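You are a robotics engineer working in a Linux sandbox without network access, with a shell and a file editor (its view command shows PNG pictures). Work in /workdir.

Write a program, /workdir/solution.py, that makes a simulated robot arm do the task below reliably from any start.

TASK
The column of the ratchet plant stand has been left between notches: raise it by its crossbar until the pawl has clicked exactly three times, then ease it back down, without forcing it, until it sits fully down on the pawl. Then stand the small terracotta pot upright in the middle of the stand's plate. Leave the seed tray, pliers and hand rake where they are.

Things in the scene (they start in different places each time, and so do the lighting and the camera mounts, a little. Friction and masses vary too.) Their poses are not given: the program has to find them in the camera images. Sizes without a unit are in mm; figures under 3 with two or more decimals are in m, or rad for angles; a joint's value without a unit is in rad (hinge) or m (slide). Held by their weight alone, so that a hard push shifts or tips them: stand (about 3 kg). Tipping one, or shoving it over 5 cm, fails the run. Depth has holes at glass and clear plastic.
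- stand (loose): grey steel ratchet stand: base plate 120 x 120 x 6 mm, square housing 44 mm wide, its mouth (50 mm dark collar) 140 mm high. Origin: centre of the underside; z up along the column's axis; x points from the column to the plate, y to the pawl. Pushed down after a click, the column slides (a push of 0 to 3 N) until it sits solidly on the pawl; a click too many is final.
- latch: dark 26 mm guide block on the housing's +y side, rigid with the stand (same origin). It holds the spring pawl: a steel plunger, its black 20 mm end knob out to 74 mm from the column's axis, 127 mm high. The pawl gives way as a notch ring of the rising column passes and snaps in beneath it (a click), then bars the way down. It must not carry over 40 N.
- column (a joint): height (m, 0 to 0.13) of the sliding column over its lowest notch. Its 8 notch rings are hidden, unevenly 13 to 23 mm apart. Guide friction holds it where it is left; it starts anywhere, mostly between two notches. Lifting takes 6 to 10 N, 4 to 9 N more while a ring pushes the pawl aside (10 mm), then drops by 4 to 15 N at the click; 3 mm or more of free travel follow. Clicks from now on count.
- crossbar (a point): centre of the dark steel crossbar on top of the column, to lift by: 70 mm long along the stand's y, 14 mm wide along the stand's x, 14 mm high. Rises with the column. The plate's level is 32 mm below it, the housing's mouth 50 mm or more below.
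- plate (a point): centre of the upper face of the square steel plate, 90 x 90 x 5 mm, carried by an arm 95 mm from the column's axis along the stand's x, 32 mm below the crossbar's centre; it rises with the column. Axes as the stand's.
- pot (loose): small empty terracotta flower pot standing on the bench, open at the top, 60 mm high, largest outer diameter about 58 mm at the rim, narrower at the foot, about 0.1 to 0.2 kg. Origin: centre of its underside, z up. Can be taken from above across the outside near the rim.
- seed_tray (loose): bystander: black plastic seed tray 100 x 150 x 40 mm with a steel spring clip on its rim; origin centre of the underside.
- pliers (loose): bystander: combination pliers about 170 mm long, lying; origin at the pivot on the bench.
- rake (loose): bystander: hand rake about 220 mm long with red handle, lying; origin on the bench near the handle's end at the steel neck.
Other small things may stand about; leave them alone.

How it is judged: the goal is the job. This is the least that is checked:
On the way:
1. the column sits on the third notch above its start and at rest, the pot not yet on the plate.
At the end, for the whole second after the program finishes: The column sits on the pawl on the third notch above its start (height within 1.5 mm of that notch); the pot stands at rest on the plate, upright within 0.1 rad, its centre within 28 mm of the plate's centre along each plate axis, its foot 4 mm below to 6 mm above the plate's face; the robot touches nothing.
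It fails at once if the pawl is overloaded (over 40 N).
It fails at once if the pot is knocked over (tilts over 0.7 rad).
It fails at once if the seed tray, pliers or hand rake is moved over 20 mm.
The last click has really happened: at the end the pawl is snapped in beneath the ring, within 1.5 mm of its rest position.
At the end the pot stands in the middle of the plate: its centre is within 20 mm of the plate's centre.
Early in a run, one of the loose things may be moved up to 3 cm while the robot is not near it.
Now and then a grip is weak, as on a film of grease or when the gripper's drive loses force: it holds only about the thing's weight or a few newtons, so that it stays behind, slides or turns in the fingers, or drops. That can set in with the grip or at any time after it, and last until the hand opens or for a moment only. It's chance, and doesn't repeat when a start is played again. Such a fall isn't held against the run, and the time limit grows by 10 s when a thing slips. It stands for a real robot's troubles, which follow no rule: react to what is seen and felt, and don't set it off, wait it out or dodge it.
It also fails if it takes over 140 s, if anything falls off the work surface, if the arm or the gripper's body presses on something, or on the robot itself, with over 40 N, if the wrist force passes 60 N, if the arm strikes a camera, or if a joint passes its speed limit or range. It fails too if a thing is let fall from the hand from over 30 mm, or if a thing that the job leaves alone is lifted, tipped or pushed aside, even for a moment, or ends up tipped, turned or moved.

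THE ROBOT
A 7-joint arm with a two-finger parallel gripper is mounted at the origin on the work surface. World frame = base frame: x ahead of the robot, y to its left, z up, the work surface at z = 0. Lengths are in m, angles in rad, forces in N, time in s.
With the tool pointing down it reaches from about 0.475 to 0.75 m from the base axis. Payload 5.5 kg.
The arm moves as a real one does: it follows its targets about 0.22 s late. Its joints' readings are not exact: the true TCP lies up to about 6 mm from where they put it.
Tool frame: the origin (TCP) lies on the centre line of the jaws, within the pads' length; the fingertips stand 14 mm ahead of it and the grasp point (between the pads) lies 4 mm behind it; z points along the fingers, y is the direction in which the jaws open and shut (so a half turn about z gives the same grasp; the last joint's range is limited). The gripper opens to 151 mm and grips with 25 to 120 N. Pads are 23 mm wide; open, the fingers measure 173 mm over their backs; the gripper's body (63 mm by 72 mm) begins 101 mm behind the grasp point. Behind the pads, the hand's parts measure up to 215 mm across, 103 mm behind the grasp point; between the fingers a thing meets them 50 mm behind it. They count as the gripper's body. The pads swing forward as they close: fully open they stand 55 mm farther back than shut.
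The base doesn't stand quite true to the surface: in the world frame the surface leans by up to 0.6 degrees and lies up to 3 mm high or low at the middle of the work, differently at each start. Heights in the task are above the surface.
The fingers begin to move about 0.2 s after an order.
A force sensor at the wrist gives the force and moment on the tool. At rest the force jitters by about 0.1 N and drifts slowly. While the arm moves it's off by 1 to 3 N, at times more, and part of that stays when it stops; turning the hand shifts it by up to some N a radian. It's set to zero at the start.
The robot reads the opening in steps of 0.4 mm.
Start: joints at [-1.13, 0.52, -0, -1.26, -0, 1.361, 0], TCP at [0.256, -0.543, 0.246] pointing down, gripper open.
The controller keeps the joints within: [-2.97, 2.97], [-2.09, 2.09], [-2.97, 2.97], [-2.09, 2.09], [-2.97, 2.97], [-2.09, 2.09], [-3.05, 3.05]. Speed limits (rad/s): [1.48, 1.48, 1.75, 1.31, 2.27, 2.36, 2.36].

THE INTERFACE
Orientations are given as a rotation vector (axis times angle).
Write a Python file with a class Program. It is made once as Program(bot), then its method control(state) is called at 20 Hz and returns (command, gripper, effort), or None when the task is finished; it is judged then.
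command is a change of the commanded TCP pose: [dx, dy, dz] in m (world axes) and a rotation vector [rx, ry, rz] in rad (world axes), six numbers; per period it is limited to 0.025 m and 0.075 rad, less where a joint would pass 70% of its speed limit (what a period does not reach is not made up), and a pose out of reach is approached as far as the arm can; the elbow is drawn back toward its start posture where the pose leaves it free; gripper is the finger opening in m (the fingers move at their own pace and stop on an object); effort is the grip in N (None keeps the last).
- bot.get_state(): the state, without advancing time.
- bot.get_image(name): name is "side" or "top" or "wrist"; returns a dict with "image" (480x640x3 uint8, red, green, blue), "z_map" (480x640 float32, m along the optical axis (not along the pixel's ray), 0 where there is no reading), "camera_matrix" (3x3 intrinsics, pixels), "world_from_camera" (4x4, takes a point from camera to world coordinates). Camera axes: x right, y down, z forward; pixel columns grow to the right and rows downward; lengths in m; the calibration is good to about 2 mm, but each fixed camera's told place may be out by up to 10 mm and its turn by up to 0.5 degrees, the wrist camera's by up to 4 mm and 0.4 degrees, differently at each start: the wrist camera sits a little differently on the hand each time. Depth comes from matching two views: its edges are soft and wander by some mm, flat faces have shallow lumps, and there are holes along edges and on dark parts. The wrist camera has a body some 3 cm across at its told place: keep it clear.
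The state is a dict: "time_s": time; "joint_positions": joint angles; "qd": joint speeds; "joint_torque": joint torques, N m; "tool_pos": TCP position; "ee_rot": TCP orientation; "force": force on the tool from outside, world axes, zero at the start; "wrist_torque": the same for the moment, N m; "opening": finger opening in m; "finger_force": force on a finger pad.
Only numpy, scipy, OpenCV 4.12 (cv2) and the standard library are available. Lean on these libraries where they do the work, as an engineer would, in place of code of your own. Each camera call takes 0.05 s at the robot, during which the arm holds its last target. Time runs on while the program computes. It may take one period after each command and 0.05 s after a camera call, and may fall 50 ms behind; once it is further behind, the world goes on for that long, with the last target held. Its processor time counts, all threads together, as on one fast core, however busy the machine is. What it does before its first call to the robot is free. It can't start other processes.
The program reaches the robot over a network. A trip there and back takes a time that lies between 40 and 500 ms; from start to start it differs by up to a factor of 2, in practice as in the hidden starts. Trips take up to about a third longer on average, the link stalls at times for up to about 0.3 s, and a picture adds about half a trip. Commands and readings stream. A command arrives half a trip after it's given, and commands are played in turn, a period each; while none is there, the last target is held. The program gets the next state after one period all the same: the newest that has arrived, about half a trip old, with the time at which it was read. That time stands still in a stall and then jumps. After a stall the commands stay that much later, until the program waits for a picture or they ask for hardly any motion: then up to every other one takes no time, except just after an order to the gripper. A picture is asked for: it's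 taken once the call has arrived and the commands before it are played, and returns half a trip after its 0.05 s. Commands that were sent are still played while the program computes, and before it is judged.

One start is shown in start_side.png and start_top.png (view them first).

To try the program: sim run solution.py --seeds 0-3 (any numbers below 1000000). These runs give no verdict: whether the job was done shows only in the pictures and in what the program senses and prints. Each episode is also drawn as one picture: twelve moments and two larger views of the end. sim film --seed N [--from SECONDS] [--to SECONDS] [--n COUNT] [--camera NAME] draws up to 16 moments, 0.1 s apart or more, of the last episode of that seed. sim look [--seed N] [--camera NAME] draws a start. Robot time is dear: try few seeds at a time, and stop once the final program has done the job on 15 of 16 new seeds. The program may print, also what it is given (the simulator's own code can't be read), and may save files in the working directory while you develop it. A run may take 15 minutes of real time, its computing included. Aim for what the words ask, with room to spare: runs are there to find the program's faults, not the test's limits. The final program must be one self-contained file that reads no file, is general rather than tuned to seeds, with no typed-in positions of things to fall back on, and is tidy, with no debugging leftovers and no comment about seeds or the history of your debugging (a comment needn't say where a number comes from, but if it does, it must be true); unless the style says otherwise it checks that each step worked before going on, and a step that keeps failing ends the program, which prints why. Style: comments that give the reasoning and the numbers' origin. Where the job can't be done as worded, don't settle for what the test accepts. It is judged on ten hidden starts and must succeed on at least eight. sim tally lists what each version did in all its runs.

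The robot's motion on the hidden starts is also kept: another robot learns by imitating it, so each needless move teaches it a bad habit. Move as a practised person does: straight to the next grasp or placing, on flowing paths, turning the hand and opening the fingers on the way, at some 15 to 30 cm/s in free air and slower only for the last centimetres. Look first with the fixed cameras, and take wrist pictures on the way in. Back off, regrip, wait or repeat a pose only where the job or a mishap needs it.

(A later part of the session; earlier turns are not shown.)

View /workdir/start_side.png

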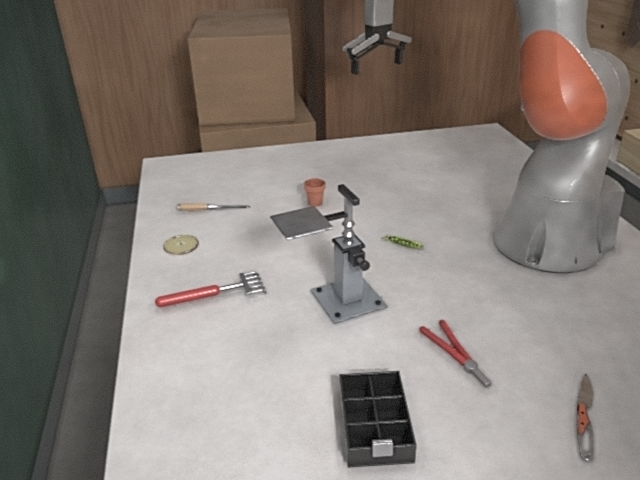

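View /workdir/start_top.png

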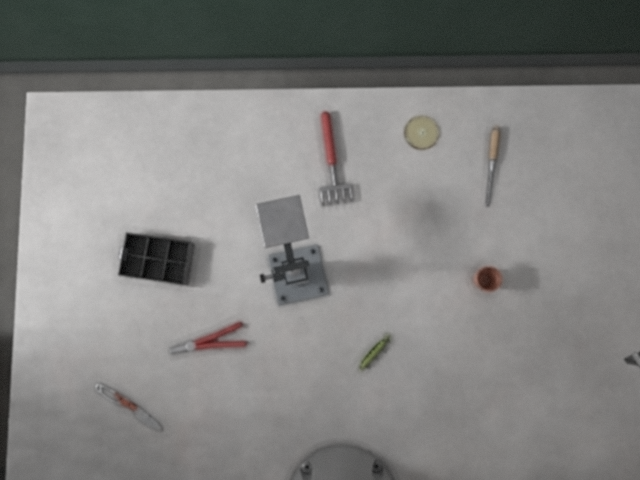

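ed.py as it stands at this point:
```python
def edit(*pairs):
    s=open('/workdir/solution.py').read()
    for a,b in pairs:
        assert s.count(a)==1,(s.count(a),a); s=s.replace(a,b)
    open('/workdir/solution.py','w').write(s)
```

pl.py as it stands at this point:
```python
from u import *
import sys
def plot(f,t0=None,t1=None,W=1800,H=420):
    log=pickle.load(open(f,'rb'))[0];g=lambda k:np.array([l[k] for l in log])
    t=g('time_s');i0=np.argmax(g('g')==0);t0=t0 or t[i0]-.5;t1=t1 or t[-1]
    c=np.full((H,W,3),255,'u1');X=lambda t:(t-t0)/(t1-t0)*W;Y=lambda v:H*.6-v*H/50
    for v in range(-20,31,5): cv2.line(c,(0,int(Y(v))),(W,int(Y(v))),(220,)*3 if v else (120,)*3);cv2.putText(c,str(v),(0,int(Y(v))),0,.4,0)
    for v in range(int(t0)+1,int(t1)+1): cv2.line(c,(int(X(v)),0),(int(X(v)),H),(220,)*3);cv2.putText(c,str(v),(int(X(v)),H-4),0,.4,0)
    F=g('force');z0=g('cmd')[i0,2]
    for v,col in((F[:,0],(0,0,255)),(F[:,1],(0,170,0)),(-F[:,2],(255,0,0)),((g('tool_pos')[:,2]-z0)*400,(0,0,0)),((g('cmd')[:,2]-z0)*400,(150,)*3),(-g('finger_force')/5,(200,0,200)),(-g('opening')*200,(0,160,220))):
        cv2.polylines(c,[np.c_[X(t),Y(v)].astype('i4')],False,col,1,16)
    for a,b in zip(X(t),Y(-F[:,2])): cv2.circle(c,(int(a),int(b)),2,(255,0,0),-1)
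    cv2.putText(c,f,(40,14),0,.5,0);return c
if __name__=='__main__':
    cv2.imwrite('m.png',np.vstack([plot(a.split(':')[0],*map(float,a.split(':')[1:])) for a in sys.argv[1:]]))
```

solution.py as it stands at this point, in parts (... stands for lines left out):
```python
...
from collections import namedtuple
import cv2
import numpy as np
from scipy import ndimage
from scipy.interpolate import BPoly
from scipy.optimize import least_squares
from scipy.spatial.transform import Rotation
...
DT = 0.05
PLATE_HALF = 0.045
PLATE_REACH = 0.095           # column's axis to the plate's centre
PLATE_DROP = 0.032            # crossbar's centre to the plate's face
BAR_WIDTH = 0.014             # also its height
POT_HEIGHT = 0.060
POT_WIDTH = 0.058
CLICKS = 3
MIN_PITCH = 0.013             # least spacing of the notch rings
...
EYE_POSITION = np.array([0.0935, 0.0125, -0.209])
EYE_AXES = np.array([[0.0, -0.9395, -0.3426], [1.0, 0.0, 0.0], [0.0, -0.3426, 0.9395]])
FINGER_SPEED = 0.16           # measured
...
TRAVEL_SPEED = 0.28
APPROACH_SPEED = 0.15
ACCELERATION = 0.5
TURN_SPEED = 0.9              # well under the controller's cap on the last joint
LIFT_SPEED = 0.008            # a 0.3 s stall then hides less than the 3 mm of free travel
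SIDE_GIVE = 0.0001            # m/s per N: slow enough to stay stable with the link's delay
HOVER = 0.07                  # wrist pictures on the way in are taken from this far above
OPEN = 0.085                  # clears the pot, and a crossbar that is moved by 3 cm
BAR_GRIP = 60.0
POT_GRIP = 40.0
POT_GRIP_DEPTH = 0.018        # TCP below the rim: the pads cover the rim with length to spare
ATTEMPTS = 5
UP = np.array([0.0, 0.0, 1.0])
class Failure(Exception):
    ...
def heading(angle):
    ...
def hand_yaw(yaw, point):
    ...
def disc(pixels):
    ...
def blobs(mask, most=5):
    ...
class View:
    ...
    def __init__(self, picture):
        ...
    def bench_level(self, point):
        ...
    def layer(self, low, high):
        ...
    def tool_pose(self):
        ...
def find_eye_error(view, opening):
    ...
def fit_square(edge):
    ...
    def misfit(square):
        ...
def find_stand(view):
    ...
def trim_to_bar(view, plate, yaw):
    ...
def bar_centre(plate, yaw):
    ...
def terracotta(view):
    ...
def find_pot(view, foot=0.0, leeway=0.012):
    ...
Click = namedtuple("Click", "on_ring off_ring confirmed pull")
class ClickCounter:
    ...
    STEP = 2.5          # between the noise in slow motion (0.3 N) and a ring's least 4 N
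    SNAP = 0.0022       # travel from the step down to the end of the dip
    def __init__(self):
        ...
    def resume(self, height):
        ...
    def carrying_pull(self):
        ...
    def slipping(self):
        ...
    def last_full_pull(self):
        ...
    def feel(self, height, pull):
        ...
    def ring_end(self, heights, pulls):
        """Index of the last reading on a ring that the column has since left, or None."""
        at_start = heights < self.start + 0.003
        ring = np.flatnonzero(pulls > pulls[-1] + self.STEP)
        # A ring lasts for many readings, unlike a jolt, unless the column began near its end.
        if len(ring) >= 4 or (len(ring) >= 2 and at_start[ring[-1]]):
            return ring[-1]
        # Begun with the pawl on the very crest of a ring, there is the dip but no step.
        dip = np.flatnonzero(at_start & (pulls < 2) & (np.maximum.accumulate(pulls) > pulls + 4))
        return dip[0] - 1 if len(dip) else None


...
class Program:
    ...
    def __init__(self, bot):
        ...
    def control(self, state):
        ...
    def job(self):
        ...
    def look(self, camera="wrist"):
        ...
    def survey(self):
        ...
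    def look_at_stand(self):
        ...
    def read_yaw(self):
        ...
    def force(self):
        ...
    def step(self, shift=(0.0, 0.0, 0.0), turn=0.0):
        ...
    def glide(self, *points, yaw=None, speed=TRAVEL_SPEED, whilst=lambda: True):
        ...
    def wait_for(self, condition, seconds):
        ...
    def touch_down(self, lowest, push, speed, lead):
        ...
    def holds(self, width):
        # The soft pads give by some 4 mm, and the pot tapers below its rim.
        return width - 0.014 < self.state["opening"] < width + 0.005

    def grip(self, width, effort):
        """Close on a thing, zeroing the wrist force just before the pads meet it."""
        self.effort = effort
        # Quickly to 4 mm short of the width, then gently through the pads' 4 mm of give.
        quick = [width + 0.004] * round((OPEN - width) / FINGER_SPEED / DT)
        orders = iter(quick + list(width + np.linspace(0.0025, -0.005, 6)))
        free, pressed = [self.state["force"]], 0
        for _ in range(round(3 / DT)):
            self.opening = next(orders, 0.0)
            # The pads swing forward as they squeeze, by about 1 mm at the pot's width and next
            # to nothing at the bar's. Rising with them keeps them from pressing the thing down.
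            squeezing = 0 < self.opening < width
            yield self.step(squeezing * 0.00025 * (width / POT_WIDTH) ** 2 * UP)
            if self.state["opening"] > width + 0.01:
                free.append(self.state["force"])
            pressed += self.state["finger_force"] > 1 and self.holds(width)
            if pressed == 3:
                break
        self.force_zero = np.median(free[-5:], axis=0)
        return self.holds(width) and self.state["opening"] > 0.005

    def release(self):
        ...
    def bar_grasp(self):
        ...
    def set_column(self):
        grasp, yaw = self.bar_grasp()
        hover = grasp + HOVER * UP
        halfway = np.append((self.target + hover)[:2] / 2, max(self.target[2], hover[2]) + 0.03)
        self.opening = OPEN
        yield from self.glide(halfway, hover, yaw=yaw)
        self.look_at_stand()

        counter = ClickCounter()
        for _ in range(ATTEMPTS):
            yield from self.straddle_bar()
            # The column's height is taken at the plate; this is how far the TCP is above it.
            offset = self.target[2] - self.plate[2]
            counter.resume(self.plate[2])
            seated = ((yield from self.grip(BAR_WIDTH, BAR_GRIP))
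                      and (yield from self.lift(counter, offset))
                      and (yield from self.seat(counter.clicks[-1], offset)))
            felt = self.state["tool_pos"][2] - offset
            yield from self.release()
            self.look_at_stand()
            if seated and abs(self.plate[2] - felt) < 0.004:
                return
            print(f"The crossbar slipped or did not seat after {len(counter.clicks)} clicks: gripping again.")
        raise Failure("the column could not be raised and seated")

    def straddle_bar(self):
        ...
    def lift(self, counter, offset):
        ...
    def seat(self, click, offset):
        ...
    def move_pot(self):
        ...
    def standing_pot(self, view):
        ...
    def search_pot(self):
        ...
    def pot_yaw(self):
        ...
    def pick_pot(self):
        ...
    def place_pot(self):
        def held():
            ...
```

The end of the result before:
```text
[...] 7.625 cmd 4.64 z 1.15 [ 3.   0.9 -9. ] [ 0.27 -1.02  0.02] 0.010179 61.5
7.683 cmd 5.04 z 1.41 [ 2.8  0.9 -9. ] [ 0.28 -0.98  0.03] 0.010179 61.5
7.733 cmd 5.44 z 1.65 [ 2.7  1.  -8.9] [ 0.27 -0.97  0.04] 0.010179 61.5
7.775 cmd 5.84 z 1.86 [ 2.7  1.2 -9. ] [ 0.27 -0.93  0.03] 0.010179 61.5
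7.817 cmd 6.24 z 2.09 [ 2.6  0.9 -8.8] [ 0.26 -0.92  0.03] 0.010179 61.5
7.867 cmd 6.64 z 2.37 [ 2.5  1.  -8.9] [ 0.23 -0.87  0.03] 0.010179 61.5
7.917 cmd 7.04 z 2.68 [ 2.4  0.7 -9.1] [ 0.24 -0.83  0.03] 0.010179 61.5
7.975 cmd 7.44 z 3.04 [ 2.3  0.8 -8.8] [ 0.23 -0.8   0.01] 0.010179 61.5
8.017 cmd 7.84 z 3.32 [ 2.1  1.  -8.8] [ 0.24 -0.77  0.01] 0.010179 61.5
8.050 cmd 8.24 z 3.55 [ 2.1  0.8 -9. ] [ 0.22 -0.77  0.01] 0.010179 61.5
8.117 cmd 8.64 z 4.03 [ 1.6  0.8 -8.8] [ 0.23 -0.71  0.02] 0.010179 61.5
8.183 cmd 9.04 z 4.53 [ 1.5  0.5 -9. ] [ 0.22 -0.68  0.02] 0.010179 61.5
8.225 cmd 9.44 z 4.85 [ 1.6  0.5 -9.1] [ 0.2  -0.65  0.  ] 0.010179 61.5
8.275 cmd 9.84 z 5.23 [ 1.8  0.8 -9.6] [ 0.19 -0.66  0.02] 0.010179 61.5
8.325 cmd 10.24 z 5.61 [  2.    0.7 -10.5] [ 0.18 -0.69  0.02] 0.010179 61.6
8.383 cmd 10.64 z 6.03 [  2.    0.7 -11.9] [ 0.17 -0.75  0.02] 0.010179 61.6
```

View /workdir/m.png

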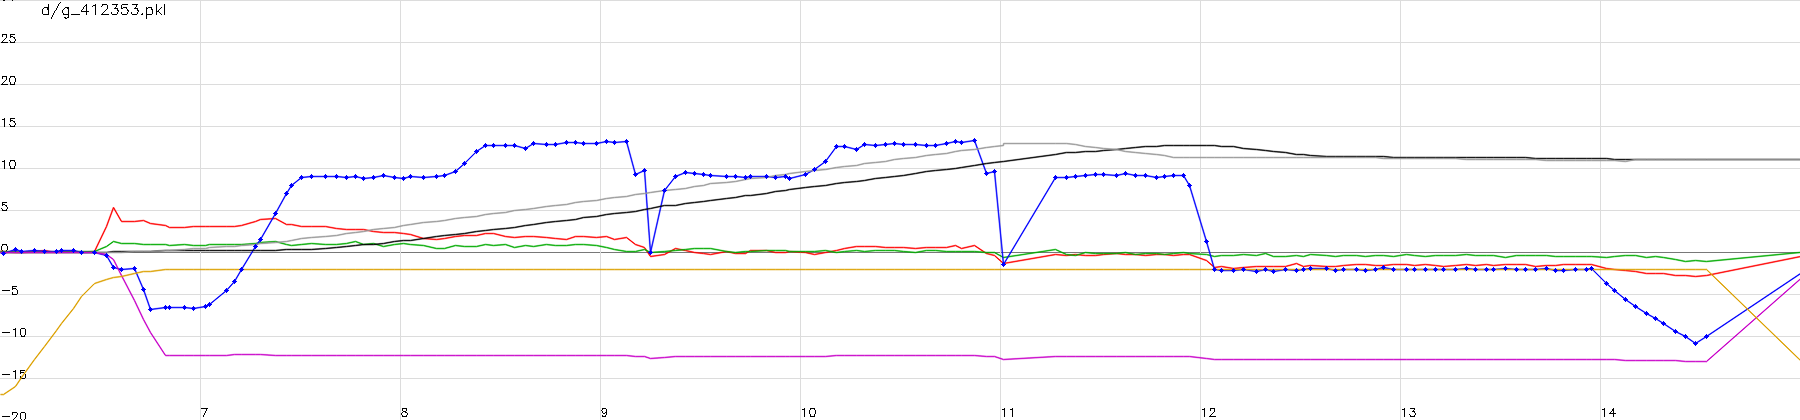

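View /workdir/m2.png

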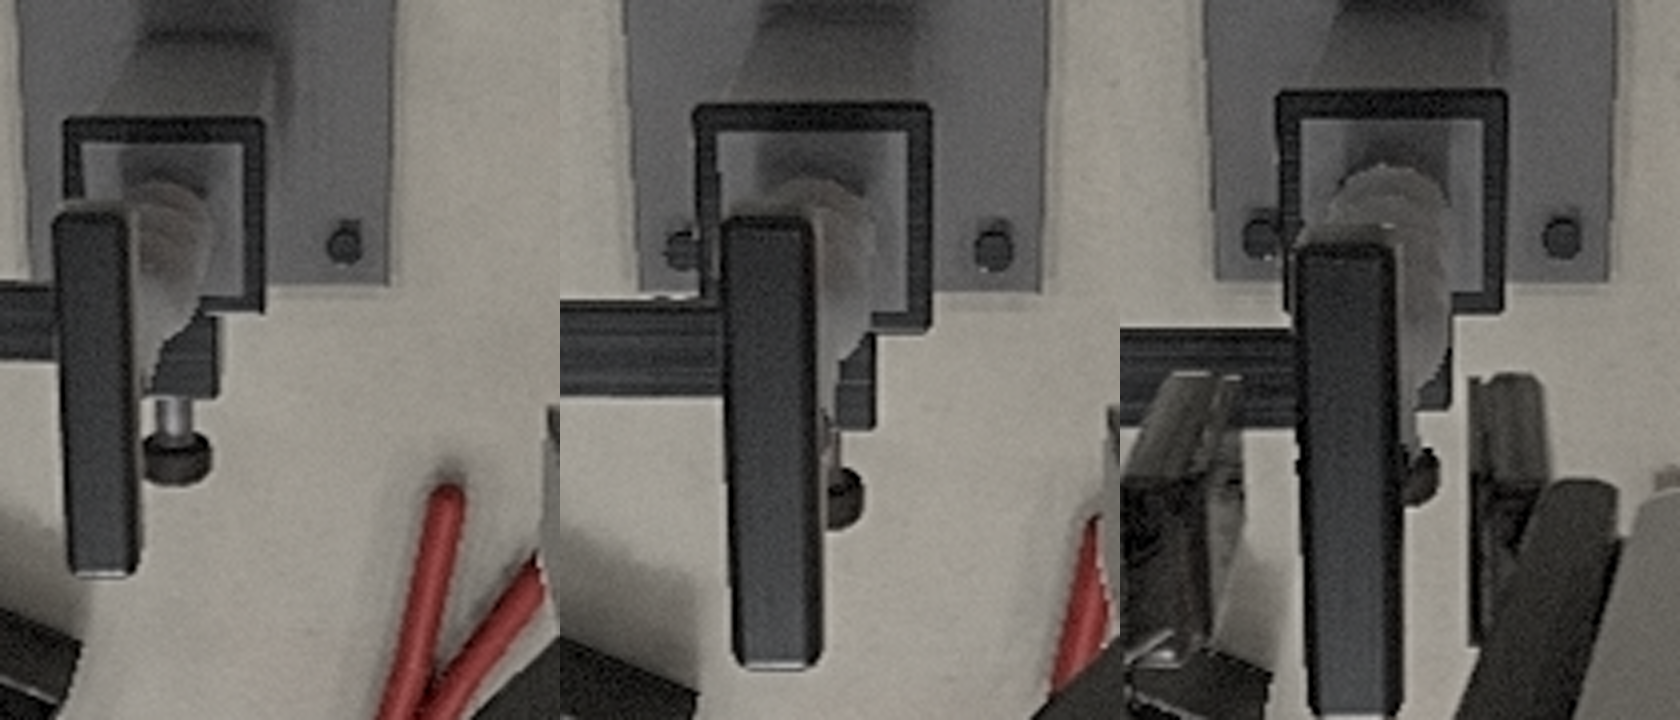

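```bash
cd /workdir; python3 - <<'E'
from ed import edit
edit(('''there is the dip but no step.
        dip = np.flatnonzero(at_start & (pulls < 2) & (np.maximum.accumulate(pulls) > pulls + 4))
''','''there is the dip but no step. It
        # must follow a lifting pull, since the closing pads also push down a little.
        lifted = np.maximum.accumulate(pulls) > pulls[-1] - self.STEP
        dip = np.flatnonzero(at_start & lifted & (pulls < 2))
'''))
E
cat > inj.py <<'E'

Dev=Program
class Program(Dev):
    weak=None;used=False;z0=None;pre=False
    def straddle_bar(s):
        yield from Dev.straddle_bar(s)
        if MODE[0]=='pre' and not s.pre:
            s.pre=True
            yield from s.grip(BAR_WIDTH,BAR_GRIP)
            yield from s.glide(s.target+MODE[1]*1e-3*UP,speed=.005)
            for _ in range(15): yield s.step()
            yield from s.release(); s.look_at_stand()
            yield from Dev.straddle_bar(s)
        if s.z0 is None: s.z0=s.target[2]
    def control(s,st):
        r=Dev.control(s,st)
        if r is None or MODE[0]=='pre': return r
        k,h,o,T=MODE
        if not s.used and r[1]<.06 and ((k=='bar' and r[2]==BAR_GRIP and r[1]<o and s.target[2]-s.z0>h*1e-3) or (k=='pot' and r[2]==POT_GRIP and r[1]<o and s.target[2]>h*1e-3)):
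            s.used=True;s.weak=T*20;print('inject',st['time_s'])
        if r[1]>.07:s.weak=None
        if s.weak and s.weak>0: s.weak-=1;return r[0],o,r[2]
        return r
E
cat > ri.sh <<'E'
# usage: ri.sh seed mode tag
(cat solution.py dev.py; echo "MODE=$2"; cat inj.py) > xi.py; echo "== $2"; sim run xi.py --seeds $1 | grep -v "printed\|1 run"; mv $(ls -t d/g_* | head -1) d/i_$3.pkl
E
sh ri.sh 6 "('pre',4.9)" a; sh ri.sh 6 "('pre',5.9)" b; sh ri.sh 9 "('bar',21,.0162,99)" c;  sh ri.sh 9 "('bar',35,.0162,.2)" d; python3 pl.py d/i_a.pkl:7:21 d/i_b.pkl:7:21 d/i_c.pkl:5:21 d/i_d.pkl:5:21
```

View /workdir/m.png

```text
== ('pre',4.9)
seed 6: ran (36.41 s, 0.17 s of it while the program computed)
  peaks (forces smoothed over 0.04 s; joint_speed as a share of its limit): {'wrist_N': 13.89, 'joint_speed': 0.38}
    4.0 stand [0.5867 0.0072 0.2399] [ 1.9 -0.7  7.5] 6.162
    5.4 stand [ 0.5693 -0.0021  0.2397] [-17.4  -9.3  -0.2] 6.161
    6.4 stand [ 0.569  -0.0028  0.2397] [-0.3 -0.7  0. ] 6.166
    10.5 stand [ 0.5691 -0.0019  0.244 ] [0.2 0.9 4.3] 6.167
    11.2 stand [ 0.5689 -0.0022  0.244 ] [-0.2 -0.2 -0. ] 6.175
    17.7 lift True side [ 1.3 -0.3 -0. ] [(0.9, 8.7), (14.8, 8.9), (28.1, 9.2)]
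    20.8 touch True crept 0.92 mm in 2.6 s
    21.8 stand [ 0.5691 -0.0018  0.273 ] [ 0.2  0.4 29. ] 6.172
    24.9 pot [ 0.5385 -0.3229  0.0673] [ -30.6 -321.2 -205.7]
    33.0 touch True crept 2.17 mm in 2.7 s
    34.8 pot [ 0.569  -0.0017  0.3314] [-0.2  0.1 58.4]
    Done: the column sits three notches up and the pot stands on the plate.
    d/g_410821.pkl
seed 6 drawn, picture: /workdir/pics/film_22_6.png
== ('pre',5.9)
seed 6: ran (38.18 s, 0.06 s of it while the program computed)
  peaks (forces smoothed over 0.04 s; joint_speed as a share of its limit): {'wrist_N': 15.76, 'joint_speed': 0.38}
    4.0 stand [0.5867 0.0072 0.2399] [ 1.9 -0.7  7.5] 6.162
    5.4 stand [ 0.5693 -0.0021  0.2397] [-17.4  -9.3  -0.2] 6.161
    6.4 stand [ 0.569  -0.0028  0.2397] [-0.3 -0.7  0. ] 6.166
    10.7 stand [ 0.5691 -0.0018  0.2455] [0.1 1.  5.8] 6.169
    11.4 stand [ 0.5691 -0.0022  0.2456] [ 0.  -0.4  0. ] 6.175
    19.5 lift True side [-0.7 -0.1  4.9] [(13.2, 8.8), (26.4, 9.1), (40.5, 8.6)]
    22.8 touch True crept 1.04 mm in 2.8 s
    23.8 stand [ 0.5692 -0.0022  0.2869] [ 0.2 -0.1 41.3] 6.175
    26.8 pot [ 0.5386 -0.3227  0.0674] [ -30.6 -320.5 -219.5]
    34.8 touch True crept 2.08 mm in 2.5 s
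    36.6 pot [ 0.5691 -0.0021  0.3455] [-0.1  0.1 58.6]
    Done: the column sits three notches up and the pot stands on the plate.
    d/g_410821.pkl
seed 6 drawn, picture: /workdir/pics/film_23_6.png
== ('bar',21,.0162,99)
seed 9: ran (33.25 s)
  peaks (forces smoothed over 0.04 s; joint_speed as a share of its limit): {'wrist_N': 14.65, 'joint_speed': 0.33}
    3.6 stand [0.6008 0.0531 0.2136] [-17.5  11.   -2.8] 0.251
    4.9 stand [0.6005 0.0541 0.2141] [-0.2  1.   0.5] 0.241
    inject 9.225
    10.0 lift False side [2.4 0.9 1.6] [(10.4, 9.8)]
    10.9 stand [0.6006 0.0536 0.2314] [ 0.1 -0.4 17.2] 0.242
    The crossbar slipped or did not seat after 1 clicks: gripping again.
    11.6 stand [0.6006 0.0536 0.2305] [ 0.  -0.1 -0.9] 0.244
    16.8 lift True side [2.6 0.8 0.9] [(10.4, 9.8), (23.5, 9.7), (37.4, 9.6)]
    19.5 touch True crept 0.84 mm in 2.3 s
    20.4 stand [0.6006 0.0541 0.2527] [-0.   0.5 22.2] 0.24
    22.9 pot [ 0.5634 -0.2465  0.0617] [ -37.2 -300.6 -191. ]
    30.2 touch True crept 1.76 mm in 2.0 s
    31.8 pot [0.6    0.0535 0.3115] [-0.6 -0.6 58.9]
    Done: the column sits three notches up and the pot stands on the plate.
    d/g_433815.pkl
seed 9 drawn, picture: /workdir/pics/film_24_9.png
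== ('bar',35,.0162,.2)
seed 9: ran (29.07 s, 0.12 s of it while the program computed)
  peaks (forces smoothed over 0.04 s; joint_speed as a share of its limit): {'wrist_N': 14.48, 'joint_speed': 0.33}
    3.6 stand [0.6008 0.0531 0.2136] [-17.5  11.   -2.8] 0.251
    4.9 stand [0.6005 0.0541 0.2141] [-0.2  1.   0.5] 0.241
    inject 10.9833
    12.5 lift True side [2.4 0.9 1.6] [(10.4, 9.8), (23.4, 9.9), (39.3, 9.7)]
    15.2 touch True crept 0.75 mm in 2.2 s
    16.1 stand [0.6005 0.054  0.2527] [-0.  -0.1 38.5] 0.239
    18.7 pot [ 0.5636 -0.2464  0.0617] [ -36.9 -300.3 -190.9]
    25.9 touch True crept 1.73 mm in 2.0 s
    27.6 pot [0.5999 0.0531 0.3116] [-0.7 -0.8 58.9]
    Done: the column sits three notches up and the pot stands on the plate.
    d/g_433815.pkl
seed 9 drawn, picture: /workdir/pics/film_25_9.png
```

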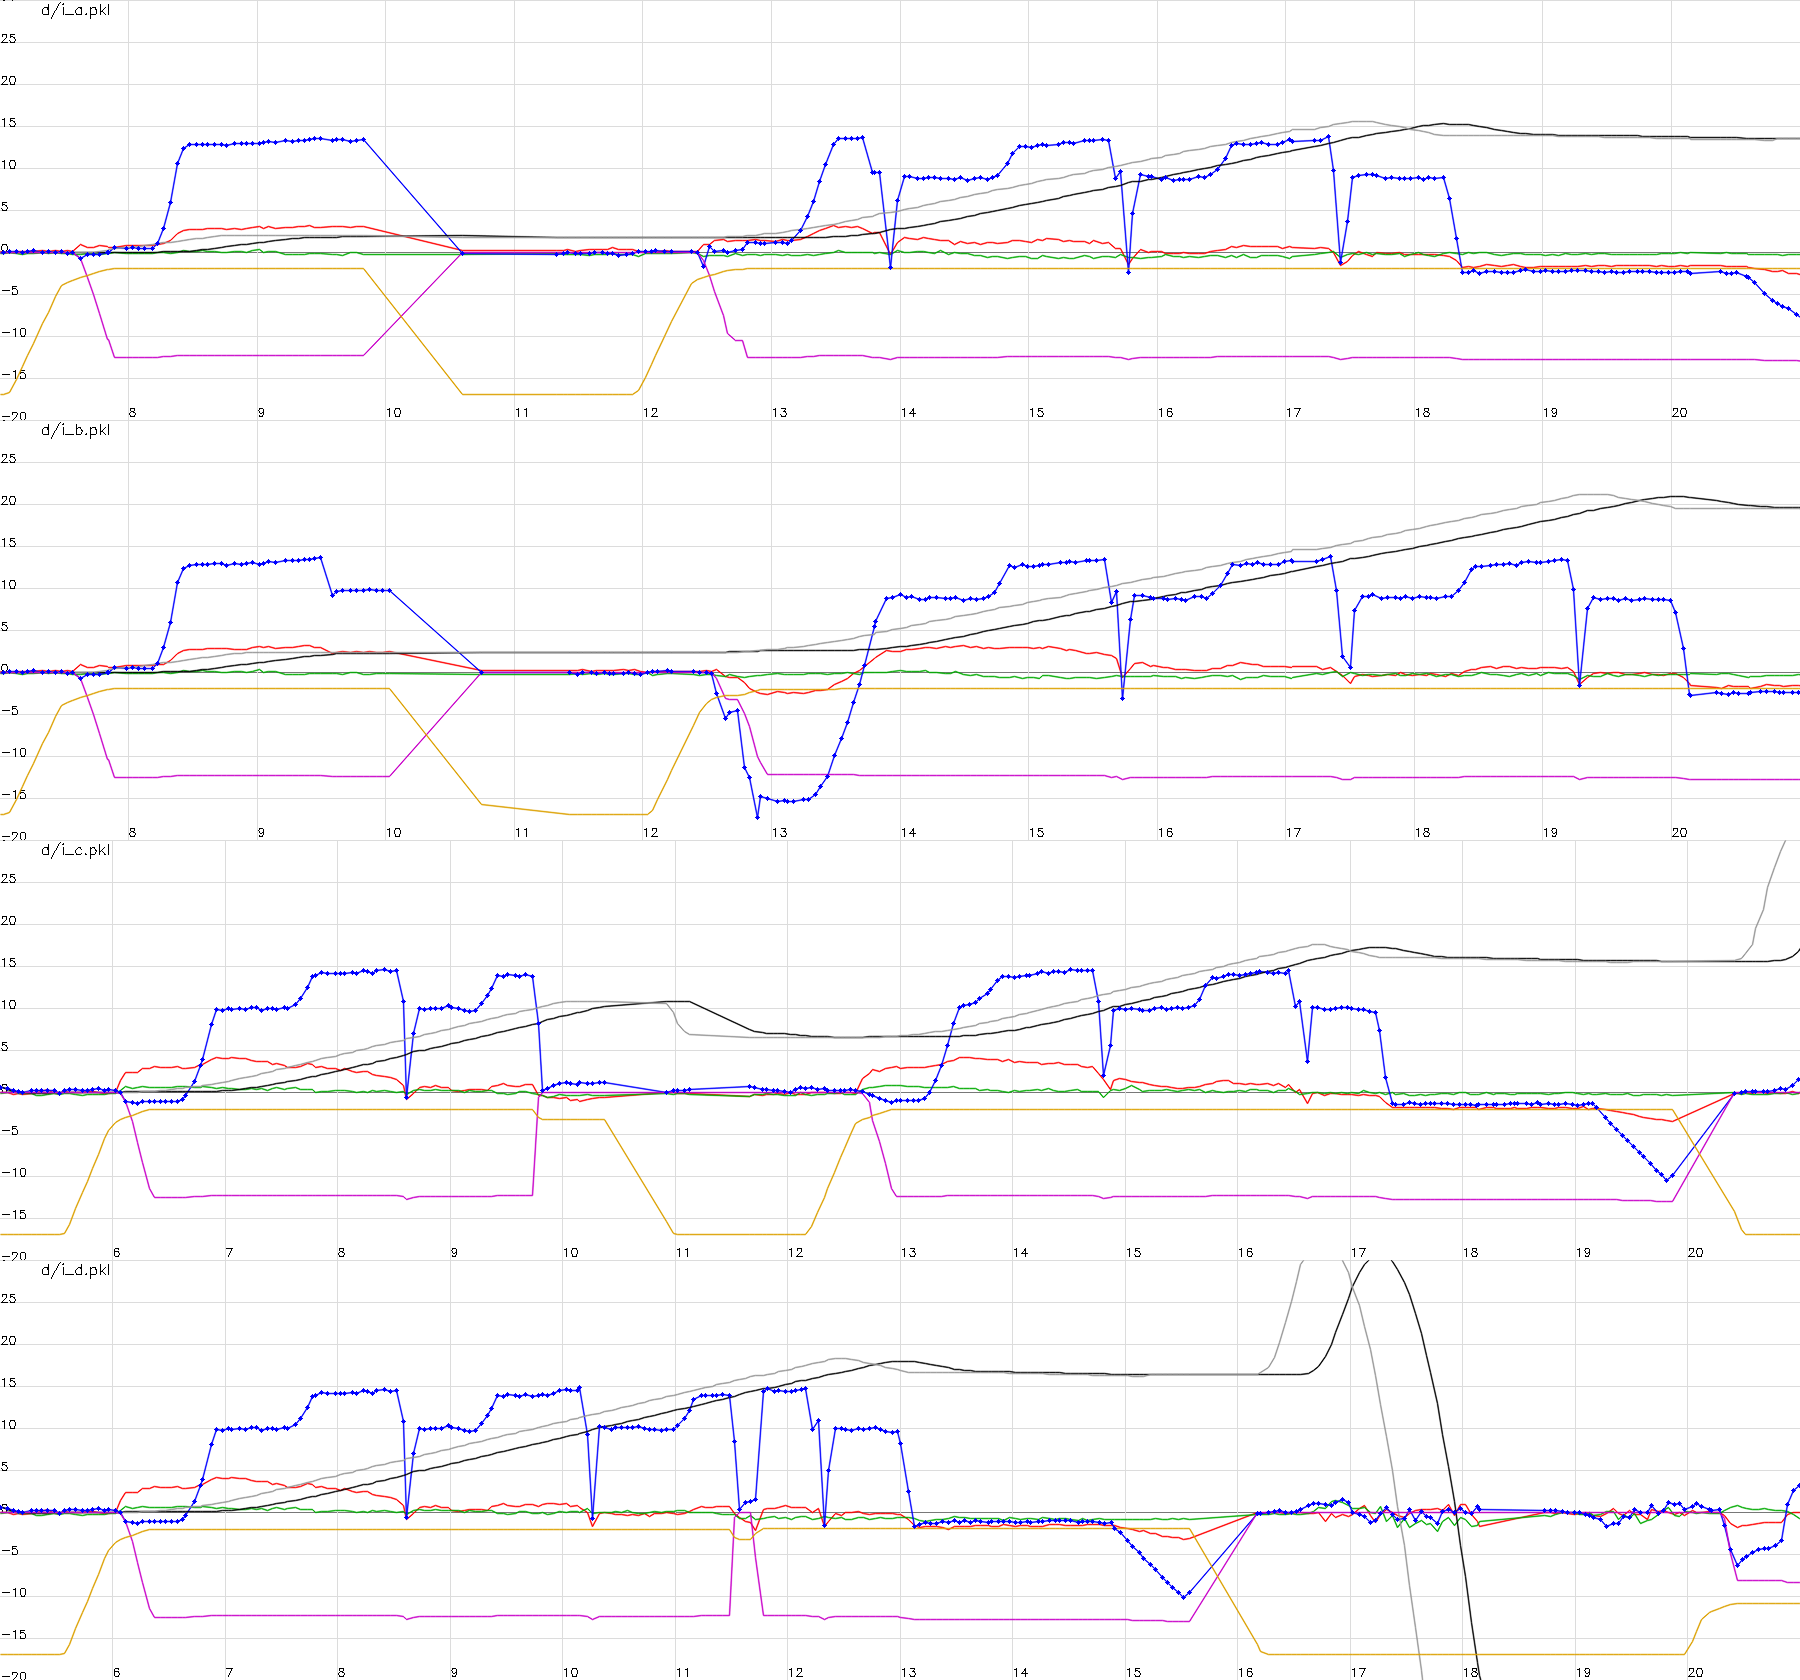

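```bash
cd /workdir; python3 - <<'E'
from ed import edit
edit(('''            felt = self.state["tool_pos"][2] - offset
''',''),
('''            if seated and abs(self.plate[2] - felt) < 0.004:
''','''            # Three clicks span two ring spacings at least, which the picture must bear out.
            if seated and self.plate[2] - counter.start > (CLICKS - 1) * MIN_PITCH - 0.001:
'''),
('''        free, pressed = [self.state["force"]], 0
        for _ in range(round(3 / DT)):''','''        free = [self.state["force"]]
        for _ in range(round(2.5 / DT)):'''),
('''by about 1 mm at the pot's width and next
            # to nothing at the bar's. Rising''','''by about 1 mm at the pot's width and less
            # at the bar's. Rising'''),
('(width / POT_WIDTH) ** 2','width / POT_WIDTH'),
('''            pressed += self.state["finger_force"] > 1 and self.holds(width)
            if pressed == 3:
                break
        self.force_zero = np.median(free[-5:], axis=0)
        return self.holds(width) and self.state["opening"] > 0.005
''','''            if self.opening == 0 and self.state["finger_force"] > effort / 3 and self.holds(width):
                self.force_zero = np.median(free[-5:], axis=0)
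                return True
        return False
'''),
('''        """Close on a thing, zeroing the wrist force just before the pads meet it."""''',
'''        """Close on a thing; False if no firm grip comes of it.

        The wrist force is zeroed from the last readings before the pads meet the thing.
        """'''),
('''        return width - 0.014 < self.state["opening"] < width + 0.005''','''        return 0.85 * width - 0.006 < self.state["opening"] < width + 0.005'''))
s=open('inj.py').read()
s=s.replace("((k=='bar' and","((k=='seat' and s.seating) or (k=='bar' and").replace("pre=False\n","pre=False;seating=False\n    def seat(s,*a):\n        s.seating=True;return (yield from Dev.seat(s,*a))\n",1)
open('inj.py','w').write(s)
E
sh ri.sh 8 "('seat',0,.0157,99)" a; sh ri.sh 9 "('pot',0,.0605,99)" b; sh ri.sh 4 "('pot',80,.0605,.15)" c;  sh ri.sh 5 "('pot',130,.0605,99)" d; python3 pl.py d/i_a.pkl:5:30 d/i_b.pkl:18:40 d/i_c.pkl:18:40 d/i_d.pkl:18:40
```

View /workdir/m.png

```text
== ('seat',0,.0157,99)
seed 8: ran (42.1 s)
  peaks (forces smoothed over 0.04 s; joint_speed as a share of its limit): {'wrist_N': 13.97, 'joint_speed': 0.35}
    4.2 stand [0.5798 0.1447 0.2269] [18.3  8.1 -2.7] 0.252
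    5.5 stand [0.5806 0.145  0.2271] [0.8 0.3 0.1] 0.254
    13.2 lift True side [3.4 1.  2.1] [(12.0, 9.0), (26.1, 8.8), (39.3, 9.1)]
    inject 13.175
    20.2 touch False crept 3.98 mm in 6.5 s
    21.1 stand [0.5805 0.1448 0.267 ] [-0.  -0.2 39.9] 0.25
    The crossbar slipped or did not seat after 3 clicks: gripping again.
    21.8 stand [0.5805 0.1442 0.267 ] [ 0.  -0.6  0. ] 0.254
    24.1 lift True side [2.1 0.7 5.9] [(12.0, 9.0), (26.1, 8.8), (39.3, 9.0)]
    27.2 touch True crept 0.93 mm in 2.7 s
    28.1 stand [0.5802 0.145  0.2672] [-0.3  0.8  0.2] 0.254
    31.3 pot [ 0.5067 -0.3163  0.0628] [ -73.5 -461.4 -204.4]
    38.9 touch True crept 1.29 mm in 1.8 s
    40.7 pot [0.579  0.1448 0.3263] [-1.2 -0.3 59.1]
    Done: the column sits three notches up and the pot stands on the plate.
    d/g_412353.pkl
seed 8 drawn, picture: /workdir/pics/film_26_8.png
== ('pot',0,.0605,99)
seed 9: ran (34.2 s, 0.12 s of it while the program computed)
  peaks (forces smoothed over 0.04 s; joint_speed as a share of its limit): {'wrist_N': 14.47, 'joint_speed': 0.33}
    3.6 stand [0.6008 0.0531 0.2136] [-17.5  11.   -2.8] 0.251
    4.9 stand [0.6005 0.0541 0.2141] [-0.2  1.   0.5] 0.241
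    12.2 lift True side [2.1 0.8 1.4] [(10.2, 9.6), (23.4, 9.9), (37.4, 9.7)]
    15.0 touch True crept 0.83 mm in 2.2 s
    15.9 stand [0.6005 0.0542 0.2526] [-0.   0.2 38.5] 0.242
    18.5 pot [ 0.5636 -0.2463  0.0617] [ -36.9 -300.5 -191. ]
    inject 19.4833
    The pot is not where it should be: looking for it again.
    22.6 pot [ 0.5635 -0.2462  0.0624] [ -37.  -300.4 -190.2]
    24.0 pot [ 0.5632 -0.2464  0.0617] [ -37.3 -300.7 -190.9]
    31.1 touch True crept 1.49 mm in 1.8 s
    32.7 pot [0.6001 0.0534 0.3115] [-0.4 -0.9 58.9]
    Done: the column sits three notches up and the pot stands on the plate.
    d/g_433815.pkl
seed 9 drawn, picture: /workdir/pics/film_27_9.png
== ('pot',80,.0605,.15)
seed 4: ran (36.15 s)
  peaks (forces smoothed over 0.04 s; joint_speed as a share of its limit): {'wrist_N': 13.79, 'joint_speed': 0.42}
    3.6 stand [0.6165 0.0091 0.2083] [ 8.1 -4.7  6. ] 5.902
    4.9 stand [0.6079 0.0249 0.2081] [-8.5 15.8 -0.2] 5.917
    5.7 stand [0.6081 0.0247 0.2081] [ 0.1 -0.2  0. ] 5.913
    13.8 lift True side [-0.7  0.   1.4] [(18.1, 9.5), (31.3, 9.2), (45.3, 9.3)]
    16.8 touch True crept 1.05 mm in 2.5 s
    17.6 stand [0.608  0.0257 0.2544] [-0.   1.  46.3] 5.906
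    20.6 pot [ 0.5544 -0.3433  0.063 ] [ -53.6 -369.  -191.4]
    inject 22.5083
    The pot is not where it should be: looking for it again.
    24.1 pot [ 0.5533 -0.3415  0.0617] [ -54.7 -367.2 -192.7]
    25.6 pot [ 0.5521 -0.342   0.0629] [ -56.  -367.7 -191.5]
    33.2 touch True crept 2.27 mm in 2.2 s
    34.7 pot [0.6079 0.0256 0.313 ] [-0.1 -0.1 58.6]
    Done: the column sits three notches up and the pot stands on the plate.
    d/g_430926.pkl
seed 4 drawn, picture: /workdir/pics/film_28_4.png
== ('pot',130,.0605,99)
seed 5: ran (37.7 s, 0.16 s of it while the program computed)
  peaks (forces smoothed over 0.04 s; joint_speed as a share of its limit): {'wrist_N': 14.17, 'joint_speed': 0.39}
    3.8 stand [0.6259 0.0521 0.1658] [ 18.8 -18.7   4.5] 6.077
    5.0 stand [0.6262 0.0515 0.1656] [ 0.3 -0.5 -0.2] 6.086
    14.9 lift True side [ 2.2 -0.8  1.4] [(14.4, 9.3), (35.6, 9.5), (58.7, 9.4)]
    17.8 touch True crept 0.92 mm in 2.4 s
    18.6 stand [0.6261 0.051  0.2253] [-0.1 -0.5 59.7] 6.078
    21.7 pot [ 0.502  -0.3632  0.0566] [-124.1 -414.1 -168.7]
    inject 23.8917
    31.4 touch False crept 7.53 mm in 4.7 s
    33.0 pot None False
    The pot is not where it should be: looking for it again.
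    33.8 pot None False
    34.4 pot None False
    34.8 pot None False
    35.3 pot None False
    35.7 pot None False
    36.2 pot None False
    Stopped: no camera shows the pot standing upright.
    d/g_412033.pkl
seed 5 drawn, picture: /workdir/pics/film_29_5.png
```

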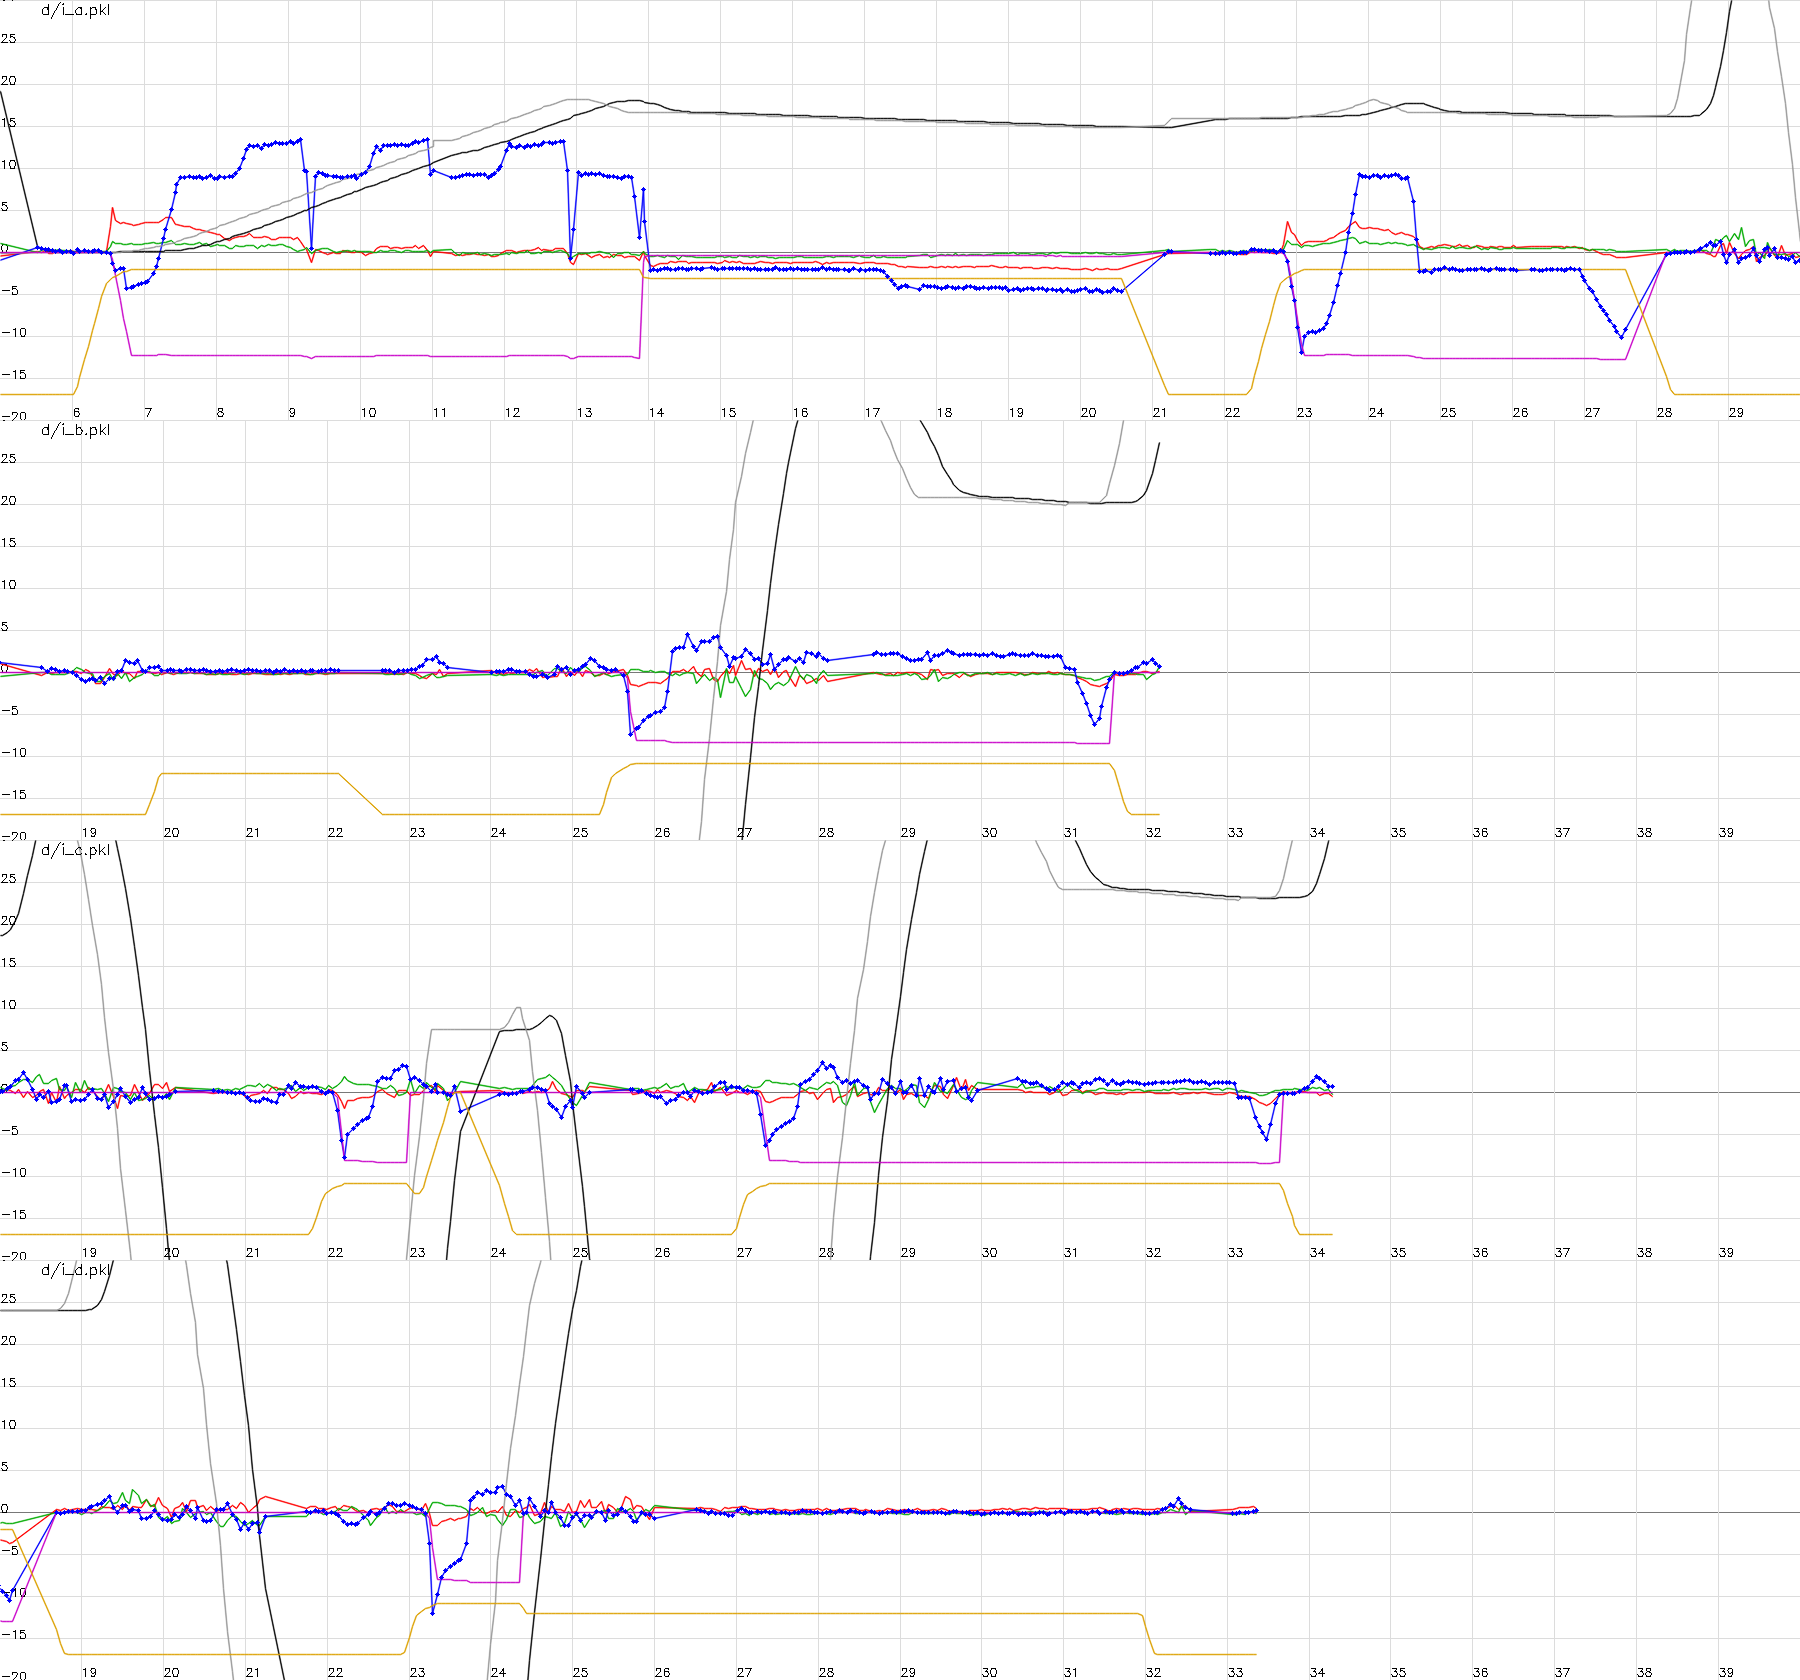

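View /workdir/pics/film_29_5.png

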